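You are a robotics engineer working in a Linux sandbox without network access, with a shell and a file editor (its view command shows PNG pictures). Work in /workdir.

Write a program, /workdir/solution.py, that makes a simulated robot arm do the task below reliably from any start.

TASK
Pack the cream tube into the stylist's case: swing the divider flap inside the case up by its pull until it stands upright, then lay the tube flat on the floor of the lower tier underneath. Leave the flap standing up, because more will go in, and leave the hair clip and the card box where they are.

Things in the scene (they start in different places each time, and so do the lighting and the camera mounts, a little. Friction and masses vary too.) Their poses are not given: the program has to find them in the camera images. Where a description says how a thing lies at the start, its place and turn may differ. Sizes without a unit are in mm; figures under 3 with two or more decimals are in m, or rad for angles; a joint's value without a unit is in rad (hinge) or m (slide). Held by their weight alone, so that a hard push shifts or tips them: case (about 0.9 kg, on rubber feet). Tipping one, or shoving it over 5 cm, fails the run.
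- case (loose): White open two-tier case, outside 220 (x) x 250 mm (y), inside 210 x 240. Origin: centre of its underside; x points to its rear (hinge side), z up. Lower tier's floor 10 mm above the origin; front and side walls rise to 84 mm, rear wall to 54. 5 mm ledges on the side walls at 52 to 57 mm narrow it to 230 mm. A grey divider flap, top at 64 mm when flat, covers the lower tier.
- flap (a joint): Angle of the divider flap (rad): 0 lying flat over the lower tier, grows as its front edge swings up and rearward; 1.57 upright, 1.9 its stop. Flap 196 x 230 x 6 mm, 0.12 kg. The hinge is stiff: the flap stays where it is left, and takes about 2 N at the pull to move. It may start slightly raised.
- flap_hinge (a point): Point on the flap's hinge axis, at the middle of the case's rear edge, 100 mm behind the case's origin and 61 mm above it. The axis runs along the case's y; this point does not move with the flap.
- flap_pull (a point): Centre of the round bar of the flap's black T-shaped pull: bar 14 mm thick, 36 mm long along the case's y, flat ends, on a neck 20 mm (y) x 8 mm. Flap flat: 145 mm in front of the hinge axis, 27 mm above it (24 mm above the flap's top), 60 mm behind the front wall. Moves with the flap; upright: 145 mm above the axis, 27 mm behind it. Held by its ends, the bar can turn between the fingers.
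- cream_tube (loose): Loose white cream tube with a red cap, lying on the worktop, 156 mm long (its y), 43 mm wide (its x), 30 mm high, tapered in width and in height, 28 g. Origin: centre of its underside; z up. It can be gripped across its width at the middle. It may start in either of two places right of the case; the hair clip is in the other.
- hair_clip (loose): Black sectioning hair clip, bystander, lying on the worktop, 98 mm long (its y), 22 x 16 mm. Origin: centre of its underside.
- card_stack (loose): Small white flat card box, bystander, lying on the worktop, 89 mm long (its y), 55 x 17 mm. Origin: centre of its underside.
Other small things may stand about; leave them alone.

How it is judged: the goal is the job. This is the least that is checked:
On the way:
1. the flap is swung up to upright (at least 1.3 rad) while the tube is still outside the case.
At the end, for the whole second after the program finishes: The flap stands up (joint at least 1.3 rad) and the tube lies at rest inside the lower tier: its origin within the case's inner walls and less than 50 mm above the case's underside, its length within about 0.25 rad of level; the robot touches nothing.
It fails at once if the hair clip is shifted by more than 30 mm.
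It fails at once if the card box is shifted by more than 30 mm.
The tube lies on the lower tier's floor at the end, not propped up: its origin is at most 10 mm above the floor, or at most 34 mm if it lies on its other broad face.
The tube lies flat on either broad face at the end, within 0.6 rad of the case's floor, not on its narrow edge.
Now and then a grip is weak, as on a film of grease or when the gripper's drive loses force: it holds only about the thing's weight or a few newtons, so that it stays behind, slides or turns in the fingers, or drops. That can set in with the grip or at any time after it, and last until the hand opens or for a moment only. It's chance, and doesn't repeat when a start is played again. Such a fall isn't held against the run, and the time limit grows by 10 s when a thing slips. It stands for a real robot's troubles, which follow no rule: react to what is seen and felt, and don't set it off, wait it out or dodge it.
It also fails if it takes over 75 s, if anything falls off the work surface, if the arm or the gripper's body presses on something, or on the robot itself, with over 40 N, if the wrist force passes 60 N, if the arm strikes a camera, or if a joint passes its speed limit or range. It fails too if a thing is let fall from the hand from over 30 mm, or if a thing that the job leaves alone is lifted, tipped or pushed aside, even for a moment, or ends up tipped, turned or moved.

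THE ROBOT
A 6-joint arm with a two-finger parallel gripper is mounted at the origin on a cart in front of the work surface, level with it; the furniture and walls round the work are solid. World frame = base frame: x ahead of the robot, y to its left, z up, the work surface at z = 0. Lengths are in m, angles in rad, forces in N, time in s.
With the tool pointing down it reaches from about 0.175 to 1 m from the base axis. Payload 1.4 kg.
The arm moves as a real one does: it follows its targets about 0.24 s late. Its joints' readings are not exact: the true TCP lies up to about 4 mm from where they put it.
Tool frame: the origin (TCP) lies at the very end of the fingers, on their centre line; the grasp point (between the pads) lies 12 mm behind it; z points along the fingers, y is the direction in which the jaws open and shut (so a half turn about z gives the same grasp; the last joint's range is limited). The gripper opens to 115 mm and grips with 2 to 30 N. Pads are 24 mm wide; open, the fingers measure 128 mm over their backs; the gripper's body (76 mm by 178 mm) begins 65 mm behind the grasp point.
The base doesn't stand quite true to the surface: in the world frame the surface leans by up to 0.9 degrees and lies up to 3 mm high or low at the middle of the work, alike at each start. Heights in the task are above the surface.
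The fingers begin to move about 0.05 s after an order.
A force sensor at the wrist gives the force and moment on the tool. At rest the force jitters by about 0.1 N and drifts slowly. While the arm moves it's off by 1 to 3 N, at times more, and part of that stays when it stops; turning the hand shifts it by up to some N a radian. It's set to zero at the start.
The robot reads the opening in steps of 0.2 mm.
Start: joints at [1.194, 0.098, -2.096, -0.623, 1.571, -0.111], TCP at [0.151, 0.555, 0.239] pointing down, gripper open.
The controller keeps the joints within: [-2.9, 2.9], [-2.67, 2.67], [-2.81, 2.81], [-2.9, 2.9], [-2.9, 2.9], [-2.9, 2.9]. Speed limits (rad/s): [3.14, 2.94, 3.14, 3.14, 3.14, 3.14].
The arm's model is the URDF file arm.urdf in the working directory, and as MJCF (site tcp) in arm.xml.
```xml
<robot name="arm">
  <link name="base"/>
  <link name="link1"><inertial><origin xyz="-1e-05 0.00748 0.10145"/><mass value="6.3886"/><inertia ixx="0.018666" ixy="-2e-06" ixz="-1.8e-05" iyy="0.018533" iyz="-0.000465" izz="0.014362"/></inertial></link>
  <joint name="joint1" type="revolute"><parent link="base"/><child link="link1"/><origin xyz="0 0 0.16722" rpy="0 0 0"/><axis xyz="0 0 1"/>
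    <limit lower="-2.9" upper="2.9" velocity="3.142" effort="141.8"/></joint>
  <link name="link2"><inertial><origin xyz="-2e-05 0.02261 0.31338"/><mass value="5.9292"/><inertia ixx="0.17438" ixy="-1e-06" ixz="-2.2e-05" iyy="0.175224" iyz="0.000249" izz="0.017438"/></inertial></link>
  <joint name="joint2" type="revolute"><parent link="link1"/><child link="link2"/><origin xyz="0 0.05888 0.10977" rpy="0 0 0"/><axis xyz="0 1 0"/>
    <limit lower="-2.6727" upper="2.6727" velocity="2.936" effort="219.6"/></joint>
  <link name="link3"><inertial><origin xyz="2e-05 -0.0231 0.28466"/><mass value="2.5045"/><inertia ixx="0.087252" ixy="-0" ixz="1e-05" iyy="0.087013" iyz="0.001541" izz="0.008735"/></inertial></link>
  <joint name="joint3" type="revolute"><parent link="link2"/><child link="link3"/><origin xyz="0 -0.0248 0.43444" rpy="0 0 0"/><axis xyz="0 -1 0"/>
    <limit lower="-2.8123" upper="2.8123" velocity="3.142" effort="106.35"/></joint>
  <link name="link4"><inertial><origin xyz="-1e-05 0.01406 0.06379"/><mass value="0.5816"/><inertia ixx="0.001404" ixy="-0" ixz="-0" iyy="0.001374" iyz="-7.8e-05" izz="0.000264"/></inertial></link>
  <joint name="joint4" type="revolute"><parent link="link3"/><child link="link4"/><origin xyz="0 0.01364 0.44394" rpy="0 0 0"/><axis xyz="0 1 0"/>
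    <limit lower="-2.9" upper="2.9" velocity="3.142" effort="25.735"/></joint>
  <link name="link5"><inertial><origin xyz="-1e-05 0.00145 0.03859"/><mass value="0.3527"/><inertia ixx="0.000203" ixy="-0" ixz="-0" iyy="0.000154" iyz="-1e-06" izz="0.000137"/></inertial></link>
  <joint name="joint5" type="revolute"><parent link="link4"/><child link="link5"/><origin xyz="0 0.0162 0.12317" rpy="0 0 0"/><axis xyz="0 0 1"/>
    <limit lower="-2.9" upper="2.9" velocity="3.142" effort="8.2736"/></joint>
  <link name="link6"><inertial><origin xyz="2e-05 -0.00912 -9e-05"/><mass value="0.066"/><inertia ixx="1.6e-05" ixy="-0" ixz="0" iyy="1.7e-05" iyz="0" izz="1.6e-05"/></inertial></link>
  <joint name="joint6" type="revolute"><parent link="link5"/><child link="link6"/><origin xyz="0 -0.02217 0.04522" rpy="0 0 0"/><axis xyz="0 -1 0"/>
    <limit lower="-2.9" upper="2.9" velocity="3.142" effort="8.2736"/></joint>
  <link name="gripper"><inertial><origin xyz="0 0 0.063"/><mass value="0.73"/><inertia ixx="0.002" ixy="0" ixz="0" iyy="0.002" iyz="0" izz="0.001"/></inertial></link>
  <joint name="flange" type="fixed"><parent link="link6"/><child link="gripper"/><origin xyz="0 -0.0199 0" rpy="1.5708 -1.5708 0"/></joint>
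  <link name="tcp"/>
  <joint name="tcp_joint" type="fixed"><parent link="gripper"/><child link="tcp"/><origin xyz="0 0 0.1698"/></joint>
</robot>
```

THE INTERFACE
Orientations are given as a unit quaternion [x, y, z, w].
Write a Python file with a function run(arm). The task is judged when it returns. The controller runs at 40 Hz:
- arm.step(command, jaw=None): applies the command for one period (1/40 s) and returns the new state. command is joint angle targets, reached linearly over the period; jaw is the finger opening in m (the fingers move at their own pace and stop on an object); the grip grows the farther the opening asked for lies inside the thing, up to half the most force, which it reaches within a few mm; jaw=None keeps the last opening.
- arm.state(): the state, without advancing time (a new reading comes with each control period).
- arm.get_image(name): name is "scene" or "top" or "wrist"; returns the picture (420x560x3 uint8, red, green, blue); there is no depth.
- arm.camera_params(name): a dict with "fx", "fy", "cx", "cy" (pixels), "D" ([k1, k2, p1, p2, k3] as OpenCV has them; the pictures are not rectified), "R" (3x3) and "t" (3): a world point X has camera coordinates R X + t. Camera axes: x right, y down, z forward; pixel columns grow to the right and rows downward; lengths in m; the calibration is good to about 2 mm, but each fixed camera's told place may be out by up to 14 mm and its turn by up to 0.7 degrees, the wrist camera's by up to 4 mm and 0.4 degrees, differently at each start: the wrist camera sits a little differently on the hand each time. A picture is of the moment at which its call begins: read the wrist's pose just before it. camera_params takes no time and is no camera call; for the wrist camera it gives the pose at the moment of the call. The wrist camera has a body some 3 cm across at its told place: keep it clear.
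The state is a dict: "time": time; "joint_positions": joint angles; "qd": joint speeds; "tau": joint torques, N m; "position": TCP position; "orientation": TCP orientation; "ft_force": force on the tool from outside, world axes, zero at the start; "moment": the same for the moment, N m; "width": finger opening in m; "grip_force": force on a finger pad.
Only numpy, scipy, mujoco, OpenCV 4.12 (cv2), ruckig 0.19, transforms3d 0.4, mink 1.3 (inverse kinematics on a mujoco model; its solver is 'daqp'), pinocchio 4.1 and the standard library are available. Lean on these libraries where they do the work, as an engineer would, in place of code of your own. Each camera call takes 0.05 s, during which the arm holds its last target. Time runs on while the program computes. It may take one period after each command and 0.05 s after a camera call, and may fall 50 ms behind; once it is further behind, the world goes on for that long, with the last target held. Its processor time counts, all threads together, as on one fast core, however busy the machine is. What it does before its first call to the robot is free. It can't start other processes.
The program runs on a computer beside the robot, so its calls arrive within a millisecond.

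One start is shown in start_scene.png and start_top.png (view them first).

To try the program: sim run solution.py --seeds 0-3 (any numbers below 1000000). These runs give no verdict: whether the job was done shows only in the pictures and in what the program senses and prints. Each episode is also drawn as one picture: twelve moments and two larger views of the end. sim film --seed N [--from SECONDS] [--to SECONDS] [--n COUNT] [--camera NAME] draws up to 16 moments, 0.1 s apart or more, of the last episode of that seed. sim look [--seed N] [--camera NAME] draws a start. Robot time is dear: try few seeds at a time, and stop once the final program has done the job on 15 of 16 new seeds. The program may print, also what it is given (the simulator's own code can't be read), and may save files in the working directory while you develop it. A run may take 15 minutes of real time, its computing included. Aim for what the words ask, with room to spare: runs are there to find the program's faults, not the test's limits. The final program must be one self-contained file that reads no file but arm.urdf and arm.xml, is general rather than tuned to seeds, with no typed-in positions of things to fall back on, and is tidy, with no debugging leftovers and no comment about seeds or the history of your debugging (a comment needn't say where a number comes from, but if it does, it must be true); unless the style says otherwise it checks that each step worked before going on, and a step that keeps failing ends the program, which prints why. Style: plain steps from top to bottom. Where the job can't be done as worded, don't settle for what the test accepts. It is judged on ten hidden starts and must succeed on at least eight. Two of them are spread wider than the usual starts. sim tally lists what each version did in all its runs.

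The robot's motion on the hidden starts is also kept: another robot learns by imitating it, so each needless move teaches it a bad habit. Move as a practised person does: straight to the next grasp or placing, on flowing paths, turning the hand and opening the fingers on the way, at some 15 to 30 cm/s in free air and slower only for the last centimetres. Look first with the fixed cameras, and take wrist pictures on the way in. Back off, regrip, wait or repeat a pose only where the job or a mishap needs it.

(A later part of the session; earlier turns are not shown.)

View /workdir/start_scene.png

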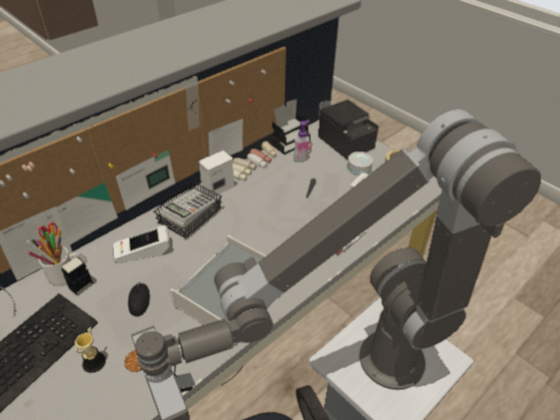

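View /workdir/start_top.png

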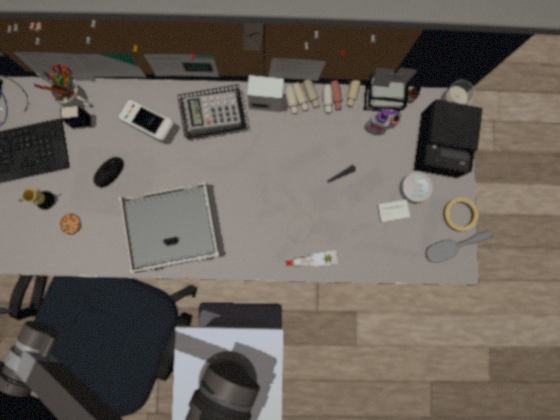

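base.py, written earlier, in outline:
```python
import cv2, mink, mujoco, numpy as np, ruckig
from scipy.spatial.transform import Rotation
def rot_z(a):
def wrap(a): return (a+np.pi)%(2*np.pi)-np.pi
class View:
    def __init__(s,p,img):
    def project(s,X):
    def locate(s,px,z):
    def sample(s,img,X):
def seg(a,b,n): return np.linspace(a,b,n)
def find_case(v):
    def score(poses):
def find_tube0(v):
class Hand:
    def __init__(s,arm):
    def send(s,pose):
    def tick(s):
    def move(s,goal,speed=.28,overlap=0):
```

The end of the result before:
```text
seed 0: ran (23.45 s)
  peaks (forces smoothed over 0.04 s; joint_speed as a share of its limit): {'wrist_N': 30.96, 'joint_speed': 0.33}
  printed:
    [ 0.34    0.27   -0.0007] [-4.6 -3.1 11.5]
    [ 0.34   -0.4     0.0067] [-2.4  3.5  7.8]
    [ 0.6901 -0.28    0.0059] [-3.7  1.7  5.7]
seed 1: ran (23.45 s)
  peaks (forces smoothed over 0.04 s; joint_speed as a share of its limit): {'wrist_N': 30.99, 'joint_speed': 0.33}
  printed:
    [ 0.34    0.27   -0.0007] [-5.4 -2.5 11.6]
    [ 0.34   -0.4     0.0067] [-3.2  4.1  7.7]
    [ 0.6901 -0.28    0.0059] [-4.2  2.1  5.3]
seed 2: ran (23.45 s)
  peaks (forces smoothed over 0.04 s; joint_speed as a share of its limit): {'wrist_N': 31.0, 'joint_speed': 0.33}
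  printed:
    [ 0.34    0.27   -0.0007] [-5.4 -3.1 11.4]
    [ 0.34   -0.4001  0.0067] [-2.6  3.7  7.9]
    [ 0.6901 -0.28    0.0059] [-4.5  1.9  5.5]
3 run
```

```bash
cd /workdir; cat > t3.py <<'E'
from base import *
import glob,pickle,time
np.set_printoptions(precision=4,suppress=True,linewidth=150)
def surf(p): return .0018+.0015*p[...,0]-.011*p[...,1]
def place(poses,pts):
    poses=np.atleast_2d(poses);c,s=np.cos(poses[:,3:4]),np.sin(poses[:,3:4]);x,y,z=np.moveaxis(pts,-1,0)
    return np.stack([poses[:,:1]+c*x-s*y,poses[:,1:2]+s*x+c*y,poses[:,2:3]+z+0*x],-1)
def search(score,best,*stages):
    for st in stages:
        ax=[np.arange(-round(a[0]/a[1]),round(a[0]/a[1])+1)*a[1] if a else [0.] for a in st]
        G=best+np.stack(np.meshgrid(*ax),-1).reshape(-1,len(ax)); s=score(G); best=G[s.argmax()]
    return best,s.max()
def ring(d): return np.vstack([seg([-.1,-.1225-d,.084],[.06,-.1225-d,.084],14),seg([-.1,.1225+d,.084],[.06,.1225+d,.084],14),seg([-.1075-d,-.11,.084],[-.1075-d,.11,.084],14)])
ims=[]
for f in sorted(glob.glob('d/hov*')):
    o=pickle.load(open(f,'rb'));P=find_case(View(*o['top']))[0];row=[]
    for k in('c1','cm','c2'):
        v=View(*o[k]);s=o[k+'_s'];Rt=Rotation.from_quat(s['orientation']).as_matrix()
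        L=np.log(cv2.GaussianBlur(v.grey,(0,0),1.)+10)
        w=s['width']/2
        def pad(d,Lp=.045): 
            return np.vstack([np.vstack([seg([-.012-d,y,-.004],[-.012-d,y,-.025],8),seg([.012+d,y,-.004],[.012+d,y,-.025],8),seg([-.009,y,d],[.009,y,d],8)]) for y in(-w,w)])@Rt.T+s['position']
        def sc(G): 
            off=(G@Rt.T)[:,None]; return np.tanh(2*(v.sample(L,pad(.002)+off)-v.sample(L,pad(-.002)+off))).mean(1)
        off,so=search(sc,np.zeros(3),[(.006,.001)]*3,[(.001,.0002)]*3)
        def sr(G):
            i,c,e=[v.sample(L,place(G,ring(d))) for d in(-.004,-.001,.001)]; e2=v.sample(L,place(G,ring(.004)))
            return (np.tanh(3*(c-i))+np.tanh(3*abs(e-e2))).mean(1)
        t=time.time()
        B,b=search(sr,np.r_[P[:2],surf(P),P[2]],[0,(.03,.0015),(.006,.006),(.04,.02)],[(.03,.001),0,0,0],[(.001,.001),(.001,.001),(.004,.002),(.012,.004)],[(.0008,.0004),(.0004,.0004),(.002,.001),(.002,.002)])
        t=time.time()-t
        v.eye
        im=v.img.copy()
        for p in np.vstack([v.project(place(B,ring(0)))[0],v.project(pad(0)+Rt@off)]): cv2.circle(im,tuple(np.round(p).astype(int).tolist()),1,(255,0,0),-1)
        def bar(G,d):
            a=G[:,:1];c=np.stack([.1-.145*np.cos(a)+.027*np.sin(a),G[:,1:2],.061+.145*np.sin(a)+.027*np.cos(a)],-1);c=place(B,c)
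            ax=rot_z(B[3])[:,1];n=np.cross(c-v.eye,ax);n/=-np.linalg.norm(n,axis=-1,keepdims=True)
            q=np.vstack([seg([-.015,.007+d],[.015,.007+d],10),seg([.018+d,-.003],[.018+d,.004],5),seg([-.018-d,-.003],[-.018-d,.004],5)])
            return c+q[:,:1]*ax+q[:,1:]*n
        A,a=search(lambda G:np.tanh(1.*(v.sample(L,bar(G,.001))-v.sample(L,bar(G,-.001)))).mean(1),np.array([.1,0]),[(.2,.004),(.002,.0005)])
        for p in v.project(bar(A[None],0))[0]: cv2.circle(im,tuple(np.round(p).astype(int).tolist()),0,(0,255,0),-1)
        for an in(0,.1):
          for p in v.project(place(B,seg([.1-.196*np.cos(an),-.115,.064+.196*np.sin(an)],[.1-.196*np.cos(an),.115,.064+.196*np.sin(an)],12)))[0]: cv2.circle(im,tuple(np.round(p).astype(int).tolist()),1,(0,255,255),-1)
        print(f[6:],k,off*1e3,round(so,2),B,'dz',round((B[2]-surf(B))*1e3,1),round(b,2),round(t,3),A,round(a,2))
        if k!='cm':row.append(cv2.resize(im[100:400],None,fx=1.5,fy=1.5))
    ims.append(np.hstack(row))
cv2.imwrite('a.png',np.vstack(ims)[...,::-1])
E
python3 t3.py
```

View /workdir/a.png

```text
24388.pkl c1 [ 1.4  1.4 -4.4] 0.99 [ 0.5626 -0.0578  0.0044  0.053 ] dz 1.1 1.57 0.014 [0.024  0.0005] 0.65
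24388.pkl cm [ 1.4  1.4 -4.4] 0.99 [ 0.5624 -0.0584  0.0044  0.051 ] dz 1.1 1.42 0.013 [0.052  0.0005] 0.75
24388.pkl c2 [ 1.4  1.4 -4.4] 0.98 [ 0.5622 -0.0584  0.0044  0.047 ] dz 1.1 1.41 0.013 [0.036  0.0005] 0.74
30099.pkl c1 [-2.2  1.8 -1.4] 0.92 [ 0.5013  0.1229  0.0011 -0.119 ] dz -0.1 1.26 0.013 [ 0.292  -0.0005] 0.0
30099.pkl cm [-1.6  1.8 -2.4] 0.98 [ 0.5001  0.1229  0.0001 -0.115 ] dz -1.1 1.27 0.013 [ 0.004  -0.0005] 0.06
30099.pkl c2 [-1.6  1.8 -3. ] 0.98 [ 0.4999  0.1229  0.0011 -0.121 ] dz -0.1 1.28 0.014 [ 0.012  -0.0015] 0.07
72602.pkl c1 [-0.6 -1.4 -3. ] 0.95 [ 0.5669  0.0749  0.0017 -0.035 ] dz -0.2 1.42 0.013 [0.156 0.   ] 0.3
72602.pkl cm [-0.8 -1.4 -2.6] 0.92 [ 0.5669  0.0743  0.0027 -0.033 ] dz 0.8 1.37 0.013 [0.168  0.0005] 0.49
72602.pkl c2 [-0.8 -1.4 -2.6] 0.93 [ 0.5665  0.0743  0.0017 -0.033 ] dz -0.2 1.14 0.013 [0.188  0.0005] 0.58
83759.pkl c1 [-1.4  2.4 -3.8] 0.91 [0.5303 0.0399 0.0031 0.061 ] dz 1.0 1.5 0.012 [0.056 0.   ] 0.6
83759.pkl cm [-1.2  2.4 -3.2] 0.97 [0.5437 0.0403 0.0031 0.061 ] dz 1.0 1.16 0.015 [-0.02  -0.002] 0.1
83759.pkl c2 [-1.2  2.4 -3.4] 0.96 [0.5433 0.0399 0.0031 0.059 ] dz 1.0 1.23 0.013 [ 0.076 -0.002] 0.13
```

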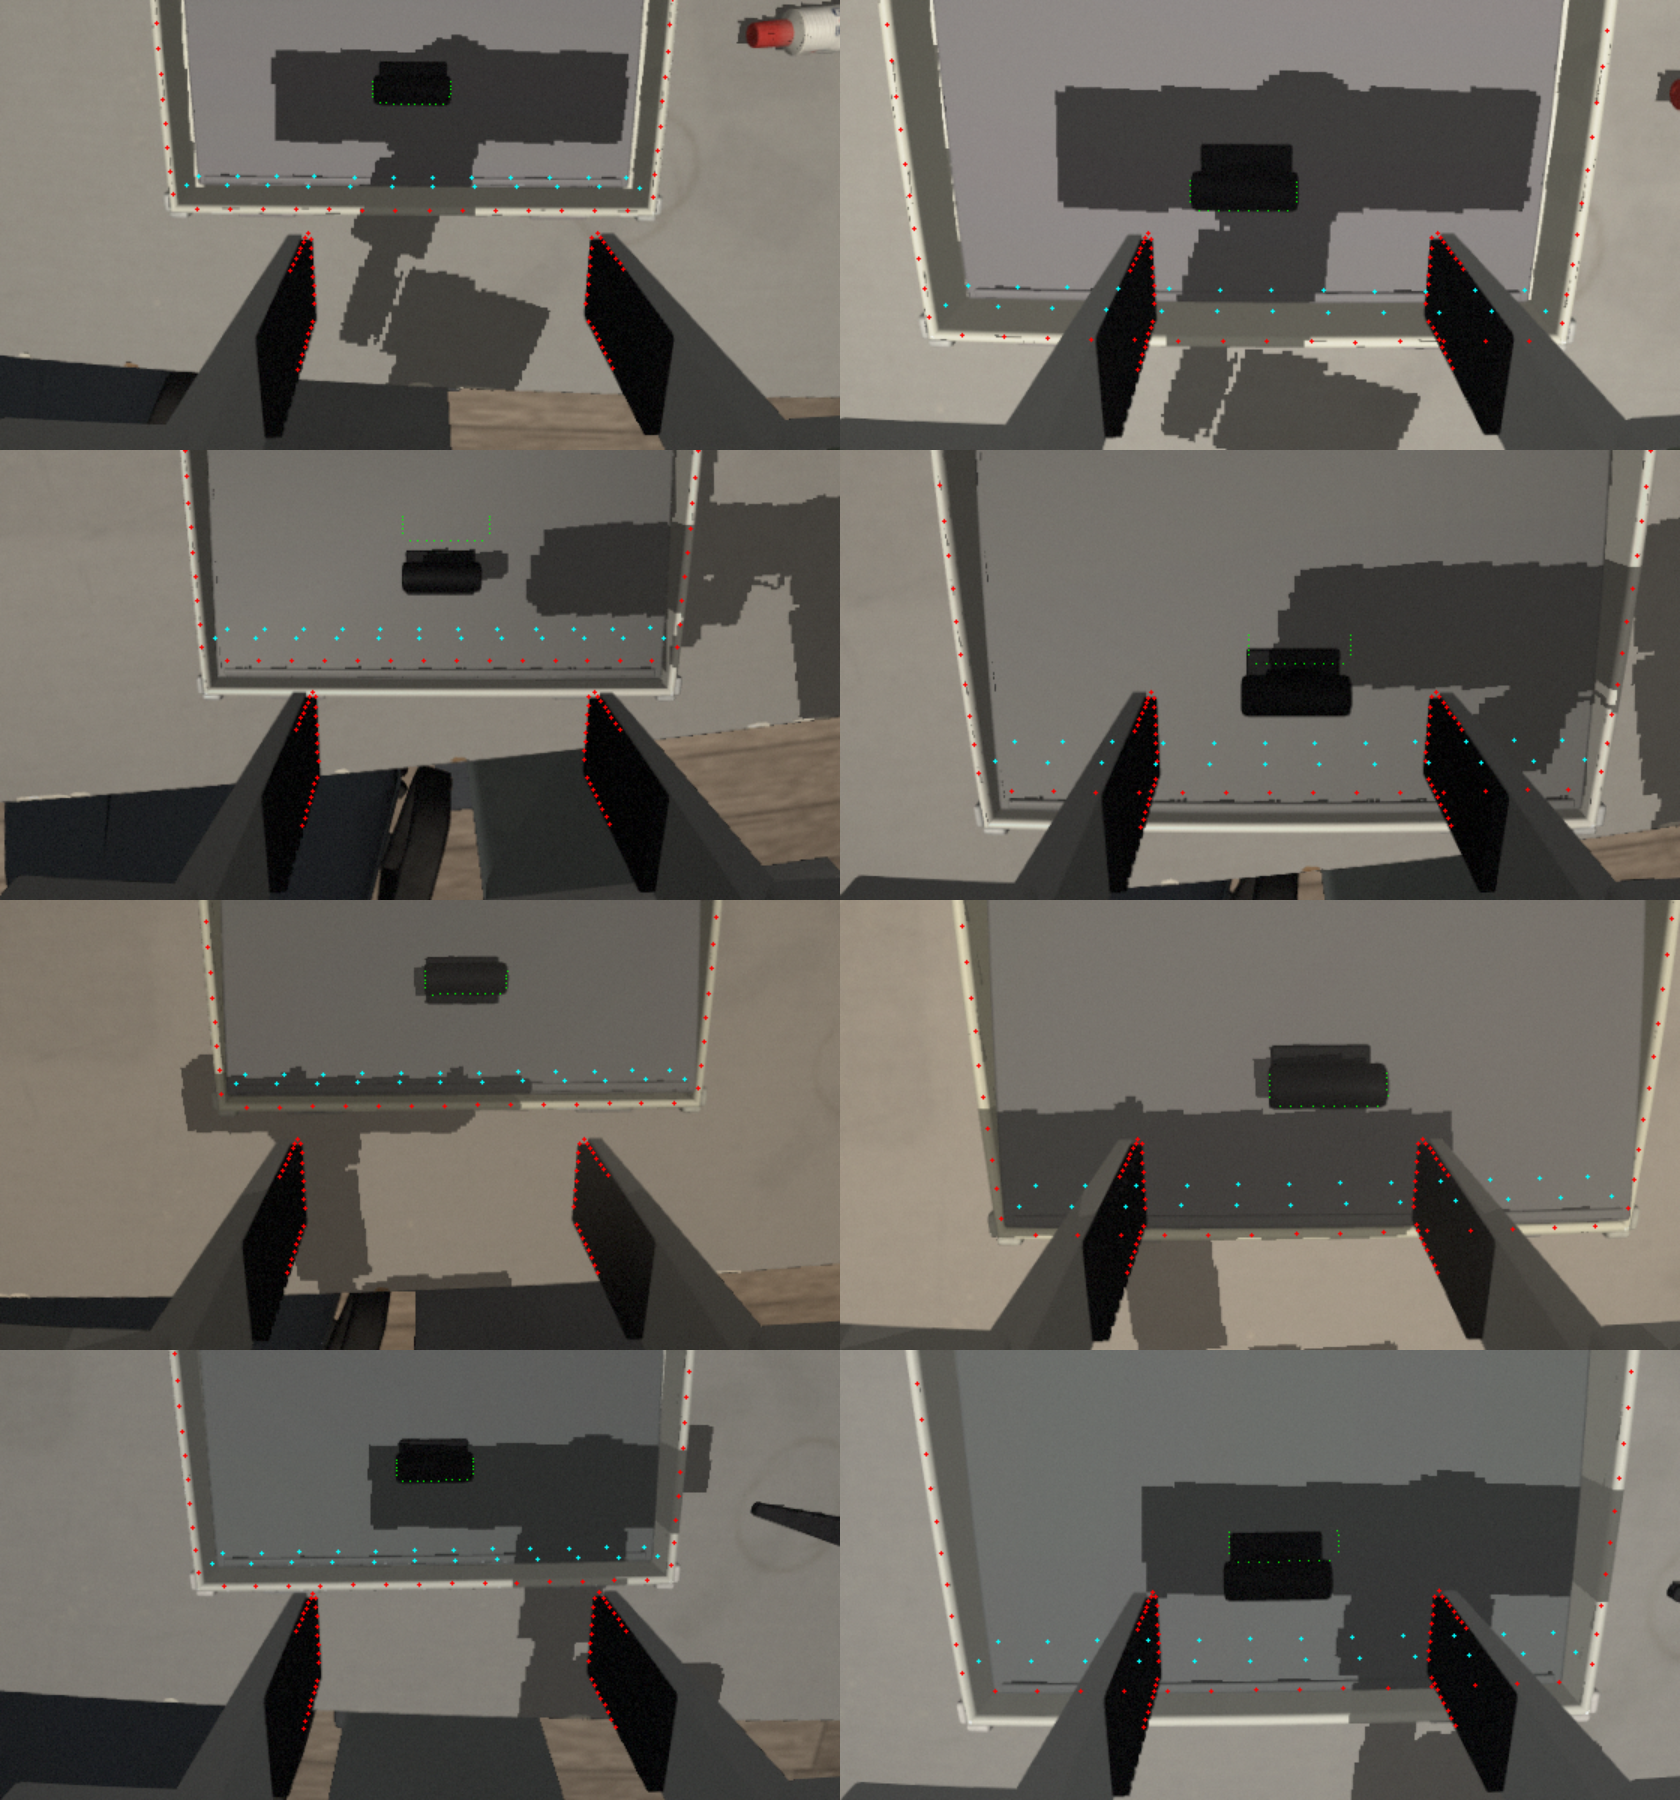

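```bash
cd /workdir; time (for s in $(seq 100 179); do sim look --seed $s --camera top >/dev/null; done); ls pics | head -5; python3 - <<'E'
import cv2,numpy as np
I=[cv2.imread(f'pics/look_{s}.png') for s in range(100,180)];print(I[0].shape)
I=[i[105:290,100:440] for i in I]
for k,n in enumerate('ab'): cv2.imwrite(n+'.png',np.vstack([np.hstack(I[i:i+5]) for i in range(40*k,40*k+40,5)]))
E
```

View /workdir/a.png

View /workdir/b.png

```text
film_20_0.png
film_20_1.png
film_20_2.png
film_20_3.png
film_23_0.png

real	1m58.047s
user	0m1.628s
sys	0m0.432s
[ WARN:0@0.007] global loadsave.cpp:275 findDecoder imread_('pics/look_100.png'): can't open/read file: check file path/integrity
[ WARN:0@0.007] global loadsave.cpp:275 findDecoder imread_('pics/look_101.png'): can't open/read file: check file path/integrity
[ WARN:0@0.007] global loadsave.cpp:275 findDecoder imread_('pics/look_102.png'): can't open/read file: check file path/integrity
[ WARN:0@0.007] global loadsave.cpp:275 findDecoder imread_('pics/look_103.png'): can't open/read file: check file path/integrity
[ WARN:0@0.007] global loadsave.cpp:275 findDecoder imread_('pics/look_104.png'): can't open/read file: check file path/integrity
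[ WARN:0@0.007] global loadsave.cpp:275 findDecoder imread_('pics/look_105.png'): can't open/read file: check file path/integrity
[ WARN:0@0.007] global loadsave.cpp:275 findDecoder imread_('pics/look_106.png'): can't open/read file: check file path/integrity
[ WARN:0@0.007] global loadsave.cpp:275 findDecoder imread_('pics/look_107.png'): can't open/read file: check file path/integrity
[ WARN:0@0.007] global loadsave.cpp:275 findDecoder imread_('pics/look_108.png'): can't open/read file: check file path/integrity
[ WARN:0@0.007] global loadsave.cpp:275 findDecoder imread_('pics/look_109.png'): can't open/read file: check file path/integrity
[ WARN:0@0.007] global loadsave.cpp:275 findDecoder imread_('pics/look_110.png'): can't open/read file: check file path/integrity
[ WARN:0@0.007] global loadsave.cpp:275 findDecoder imread_('pics/look_111.png'): can't open/read file: check file path/integrity
[ WARN:0@0.007] global loadsave.cpp:275 findDecoder imread_('pics/look_112.png'): can't open/read file: check file path/integrity
[ WARN:0@0.007] global loadsave.cpp:275 findDecoder imread_('pics/look_113.png'): can't open/read file: check file path/integrity
[ WARN:0@0.007] global loadsave.cpp:275 findDecoder imread_('pics/look_114.png'): can't open/read file: check file path/integrity
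[ WARN:0@0.007] global loadsave.cpp:275 findDecoder imread_('pics/look_115.png'): can't open/read file: check file path/integrity
[ WARN:0@0.007] global loadsave.cpp:275 findDecoder imread_('pics/look_116.png'): can't open/read file: check file path/integrity
[ WARN:0@0.007] global loadsave.cpp:275 findDecoder imread_('pics/look_117.png'): can't open/read file: check file path/integrity
[ WARN:0@0.007] global loadsave.cpp:275 findDecoder imread_('pics/look_118.png'): can't open/read file: check file path/integrity
[ WARN:0@0.007] global loadsave.cpp:275 findDecoder imread_('pics/look_119.png'): can't open/read file: check file path/integrity
[ WARN:0@0.007] global loadsave.cpp:275 findDecoder imread_('pics/look_120.png'): can't open/read file: check file path/integrity
[ WARN:0@0.007] global loadsave.cpp:275 findDecoder imread_('pics/look_121.png'): can't open/read file: check file path/integrity
[ WARN:0@0.007] global loadsave.cpp:275 findDecoder imread_('pics/look_122.png'): can't open/read file: check file path/integrity
[ WARN:0@0.007] global loadsave.cpp:275 findDecoder imread_('pics/look_123.png'): can't open/read file: check file path/integrity
[ WARN:0@0.007] global loadsave.cpp:275 findDecoder imread_('pics/look_124.png'): can't open/read file: check file path/integrity
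[ WARN:0@0.007] global loadsave.cpp:275 findDecoder imread_('pics/look_125.png'): can't open/read file: check file path/integrity
[ WARN:0@0.007] global loadsave.cpp:275 findDecoder imread_('pics/look_126.png'): can't open/read file: check file path/integrity
[ WARN:0@0.007] global loadsave.cpp:275 findDecoder imread_('pics/look_127.png'): can't open/read file: check file path/integrity
[ WARN:0@0.007] global loadsave.cpp:275 findDecoder imread_('pics/look_128.png'): can't open/read file: check file path/integrity
[ WARN:0@0.007] global loadsave.cpp:275 findDecoder imread_('pics/look_129.png'): can't open/read file: check file path/integrity
[ WARN:0@0.007] global loadsave.cpp:275 findDecoder imread_('pics/look_130.png'): can't open/read file: check file path/integrity
[ WARN:0@0.007] global loadsave.cpp:275 findDecoder imread_('pics/look_131.png'): can't open/read file: check file path/integrity
[ WARN:0@0.007] global loadsave.cpp:275 findDecoder imread_('pics/look_132.png'): can't open/read file: check file path/integrity
[ WARN:0@0.007] global loadsave.cpp:275 findDecoder imread_('pics/look_133.png'): can't open/read file: check file path/integrity
[ WARN:0@0.007] global loadsave.cpp:275 findDecoder imread_('pics/look_134.png'): can't open/read file: check file path/integrity
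[ WARN:0@0.007] global loadsave.cpp:275 findDecoder imread_('pics/look_135.png'): can't open/read file: check file path/integrity
[ WARN:0@0.007] global loadsave.cpp:275 findDecoder imread_('pics/look_136.png'): can't open/read file: check file path/integrity
[ WARN:0@0.007] global loadsave.cpp:275 findDecoder imread_('pics/look_137.png'): can't open/read file: check file path/integrity
[ WARN:0@0.007] global loadsave.cpp:275 findDecoder imread_('pics/look_138.png'): can't open/read file: check file path/integrity
[ WARN:0@0.007] global loadsave.cpp:275 findDecoder imread_('pics/look_139.png'): can't open/read file: check file path/integrity
[ WARN:0@0.007] global loadsave.cpp:275 findDecoder imread_('pics/look_140.png'): can't open/read file: check file path/integrity
[ WARN:0@0.007] global loadsave.cpp:275 findDecoder imread_('pics/look_141.png'): can't open/read file: check file path/integrity
[ WARN:0@0.007] global loadsave.cpp:275 findDecoder imread_('pics/look_142.png'): can't open/read file: check file path/integrity
[ WARN:0@0.007] global loadsave.cpp:275 findDecoder imread_('pics/look_143.png'): can't open/read file: check file path/integrity
[ WARN:0@0.007] global loadsave.cpp:275 findDecoder imread_('pics/look_144.png'): can't open/read file: check file path/integrity
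[ WARN:0@0.007] global loadsave.cpp:275 findDecoder imread_('pics/look_145.png'): can't open/read file: check file path/integrity
[ WARN:0@0.007] global loadsave.cpp:275 findDecoder imread_('pics/look_146.png'): can't open/read file: check file path/integrity
[ WARN:0@0.007] global loadsave.cpp:275 findDecoder imread_('pics/look_147.png'): can't open/read file: check file path/integrity
[ WARN:0@0.007] global loadsave.cpp:275 findDecoder imread_('pics/look_148.png'): can't open/read file: check file path/integrity
[ WARN:0@0.007] global loadsave.cpp:275 findDecoder imread_('pics/look_149.png'): can't open/read file: check file path/integrity
[ WARN:0@0.007] global loadsave.cpp:275 findDecoder imread_('pics/look_150.png'): can't open/read file: check file path/integrity
[ WARN:0@0.007] global loadsave.cpp:275 findDecoder imread_('pics/look_151.png'): can't open/read file: check file path/integrity
[ WARN:0@0.007] global loadsave.cpp:275 findDecoder imread_('pics/look_152.png'): can't open/read file: check file path/integrity
[ WARN:0@0.007] global loadsave.cpp:275 findDecoder imread_('pics/look_153.png'): can't open/read file: check file path/integrity
[ WARN:0@0.007] global loadsave.cpp:275 findDecoder imread_('pics/look_154.png'): can't open/read file: check file path/integrity
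[ WARN:0@0.007] global loadsave.cpp:275 findDecoder imread_('pics/look_155.png'): can't open/read file: check file path/integrity
[ WARN:0@0.007] global loadsave.cpp:275 findDecoder imread_('pics/look_156.png'): can't open/read file: check file path/integrity
[ WARN:0@0.007] global loadsave.cpp:275 findDecoder imread_('pics/look_157.png'): can't open/read file: check file path/integrity
[ WARN:0@0.007] global loadsave.cpp:275 findDecoder imread_('pics/look_158.png'): can't open/read file: check file path/integrity
[ WARN:0@0.007] global loadsave.cpp:275 findDecoder imread_('pics/look_159.png'): can't open/read file: check file path/integrity
[ WARN:0@0.007] global loadsave.cpp:275 findDecoder imread_('pics/look_160.png'): can't open/read file: check file path/integrity
[ WARN:0@0.007] global loadsave.cpp:275 findDecoder imread_('pics/look_161.png'): can't open/read file: check file path/integrity
[ WARN:0@0.007] global loadsave.cpp:275 findDecoder imread_('pics/look_162.png'): can't open/read file: check file path/integrity
[ WARN:0@0.007] global loadsave.cpp:275 findDecoder imread_('pics/look_163.png'): can't open/read file: check file path/integrity
[ WARN:0@0.007] global loadsave.cpp:275 findDecoder imread_('pics/look_164.png'): can't open/read file: check file path/integrity
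[ WARN:0@0.007] global loadsave.cpp:275 findDecoder imread_('pics/look_165.png'): can't open/read file: check file path/integrity
[ WARN:0@0.007] global loadsave.cpp:275 findDecoder imread_('pics/look_166.png'): can't open/read file: check file path/integrity
[ WARN:0@0.007] global loadsave.cpp:275 findDecoder imread_('pics/look_167.png'): can't open/read file: check file path/integrity
[ WARN:0@0.007] global loadsave.cpp:275 findDecoder imread_('pics/look_168.png'): can't open/read file: check file path/integrity
[ WARN:0@0.007] global loadsave.cpp:275 findDecoder imread_('pics/look_169.png'): can't open/read file: check file path/integrity
[ WARN:0@0.007] global loadsave.cpp:275 findDecoder imread_('pics/look_170.png'): can't open/read file: check file path/integrity
[ WARN:0@0.007] global loadsave.cpp:275 findDecoder imread_('pics/look_171.png'): can't open/read file: check file path/integrity
[ WARN:0@0.007] global loadsave.cpp:275 findDecoder imread_('pics/look_172.png'): can't open/read file: check file path/integrity
[ WARN:0@0.007] global loadsave.cpp:275 findDecoder imread_('pics/look_173.png'): can't open/read file: check file path/integrity
[ WARN:0@0.007] global loadsave.cpp:275 findDecoder imread_('pics/look_174.png'): can't open/read file: check file path/integrity
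[ WARN:0@0.007] global loadsave.cpp:275 findDecoder imread_('pics/look_175.png'): can't open/read file: check file path/integrity
[ WARN:0@0.007] global loadsave.cpp:275 findDecoder imread_('pics/look_176.png'): can't open/read file: check file path/integrity
[ WARN:0@0.007] global loadsave.cpp:275 findDecoder imread_('pics/look_177.png'): can't open/read file: check file path/integrity
[ WARN:0@0.007] global loadsave.cpp:275 findDecoder imread_('pics/look_178.png'): can't open/read file: check file path/integrity
[ WARN:0@0.007] global loadsave.cpp:275 findDecoder imread_('pics/look_179.png'): can't open/read file: check file path/integrity
Traceback (most recent call last):
  File "<stdin>", line 2, in <module>
AttributeError: 'NoneType' object has no attribute 'shape'
```

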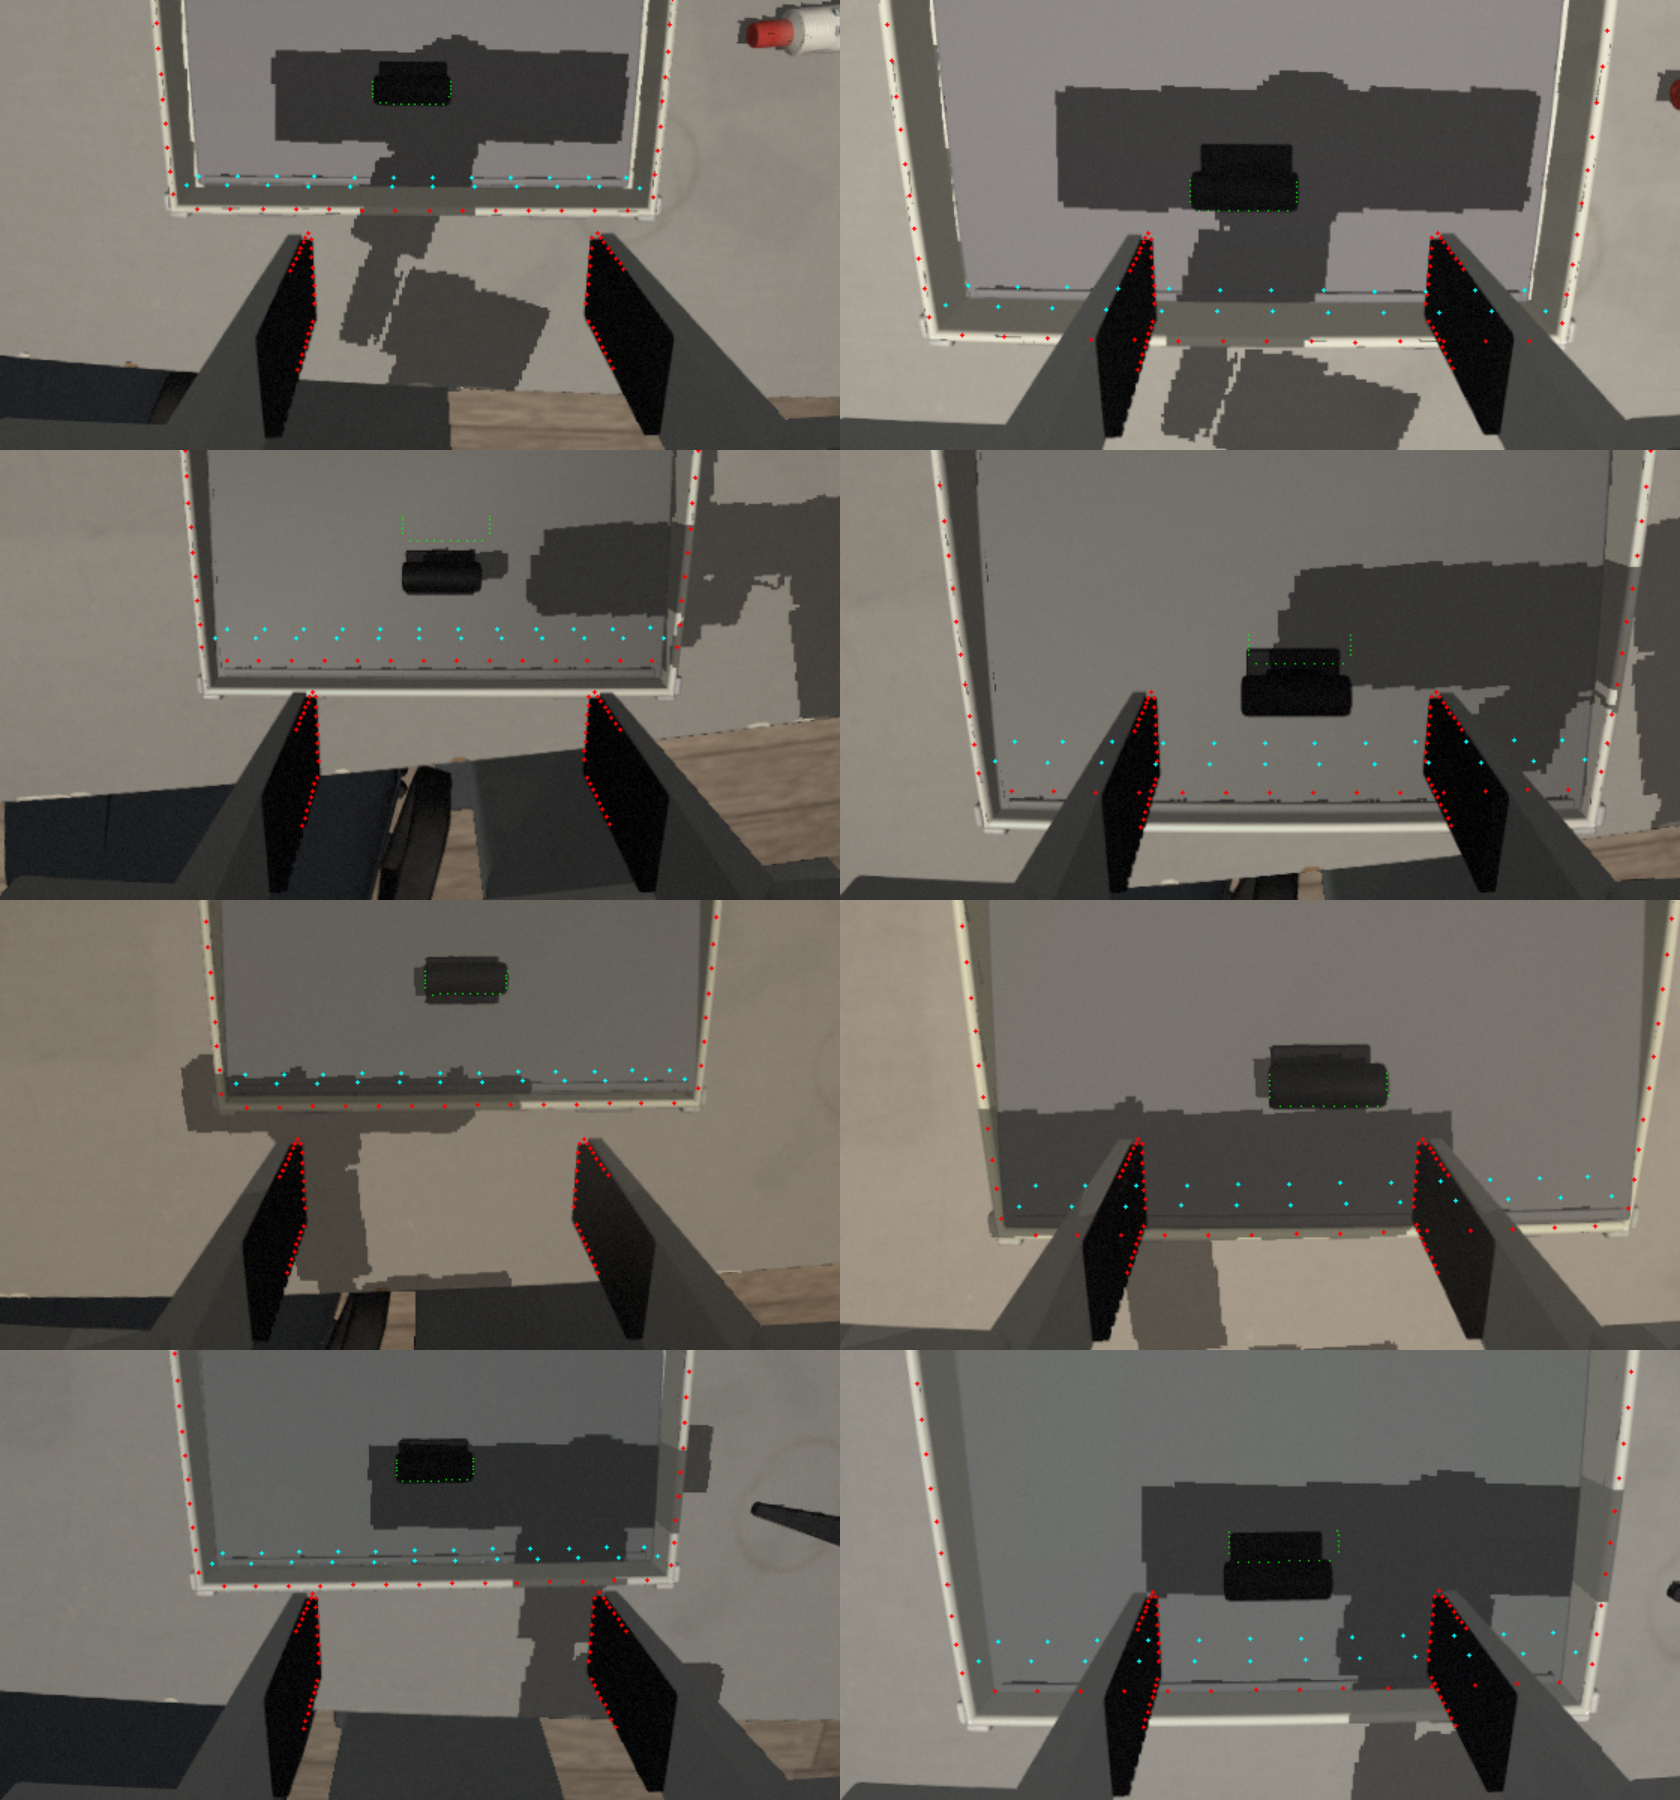

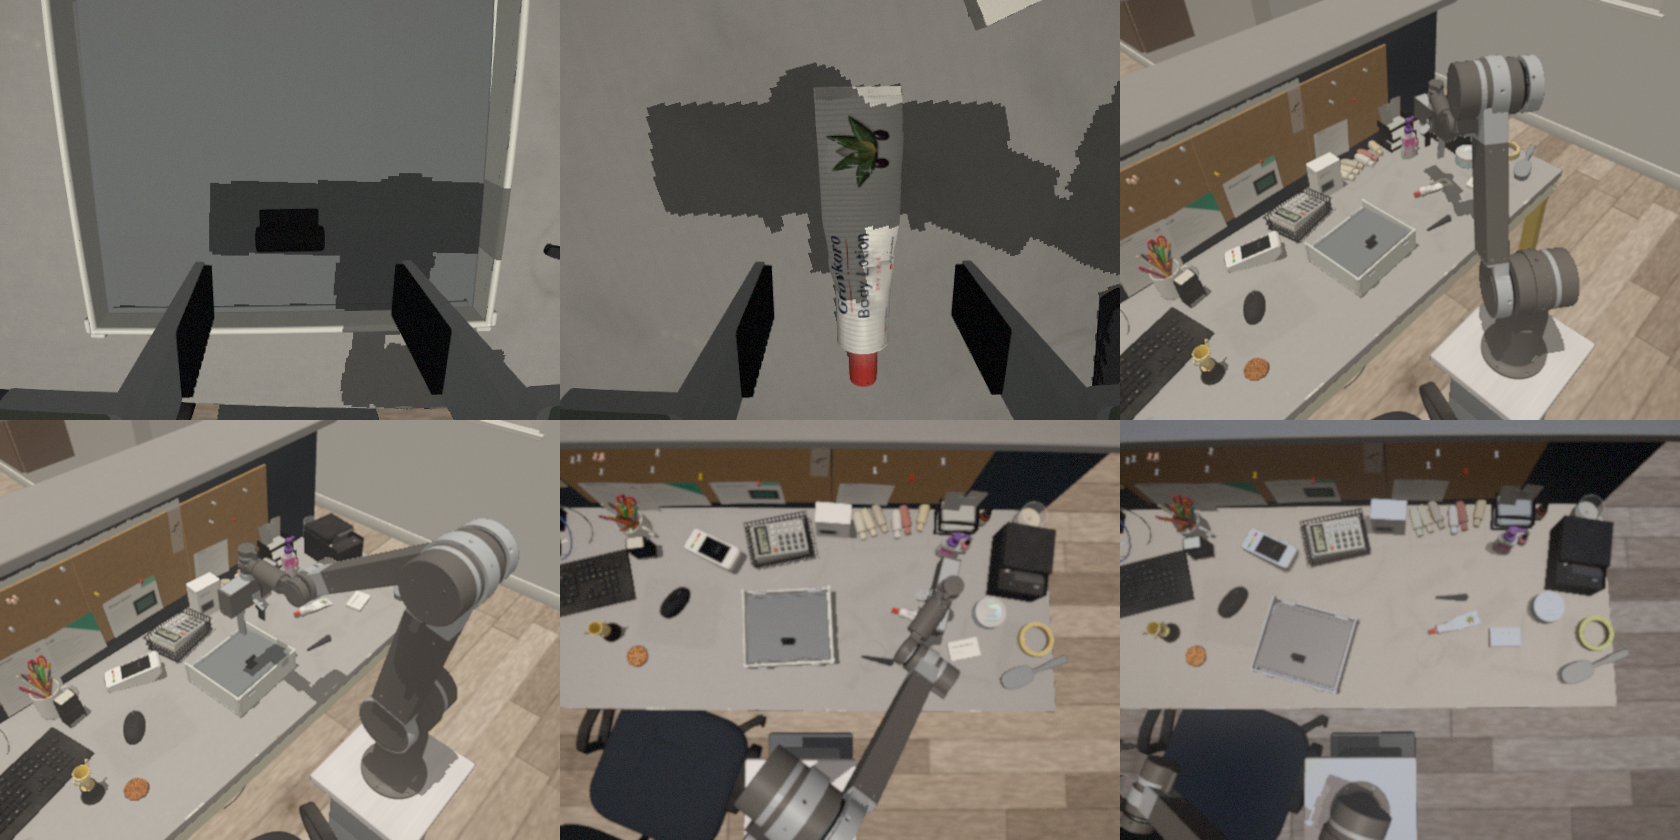

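```bash
cd /workdir; ls -tr pics/look* | sed -n '1,3p;$p'; python3 - <<'E'
import cv2,numpy as np,glob,os,shutil
fs=sorted(glob.glob('pics/look*'),key=os.path.getmtime)[-80:]
for s,f in enumerate(fs): shutil.copy(f,f'd/look_{100+s}.png')
I=[cv2.imread(f) for f in fs];print(len(I),I[0].shape)
I=[cv2.putText(i[105:290,100:440].copy(),str(100+k),(3,180),0,.5,(0,255,0)) for k,i in enumerate(I)]
for k,n in enumerate('ab'): cv2.imwrite(n+'.png',np.vstack([np.hstack(I[i:i+5]) for i in range(40*k,40*k+40,5)]))
E
```

View /workdir/a.png

View /workdir/b.png

```text
pics/look_1.png
pics/look_2.png
pics/look_3.png
pics/look_81.png
80 (420, 560, 3)
```

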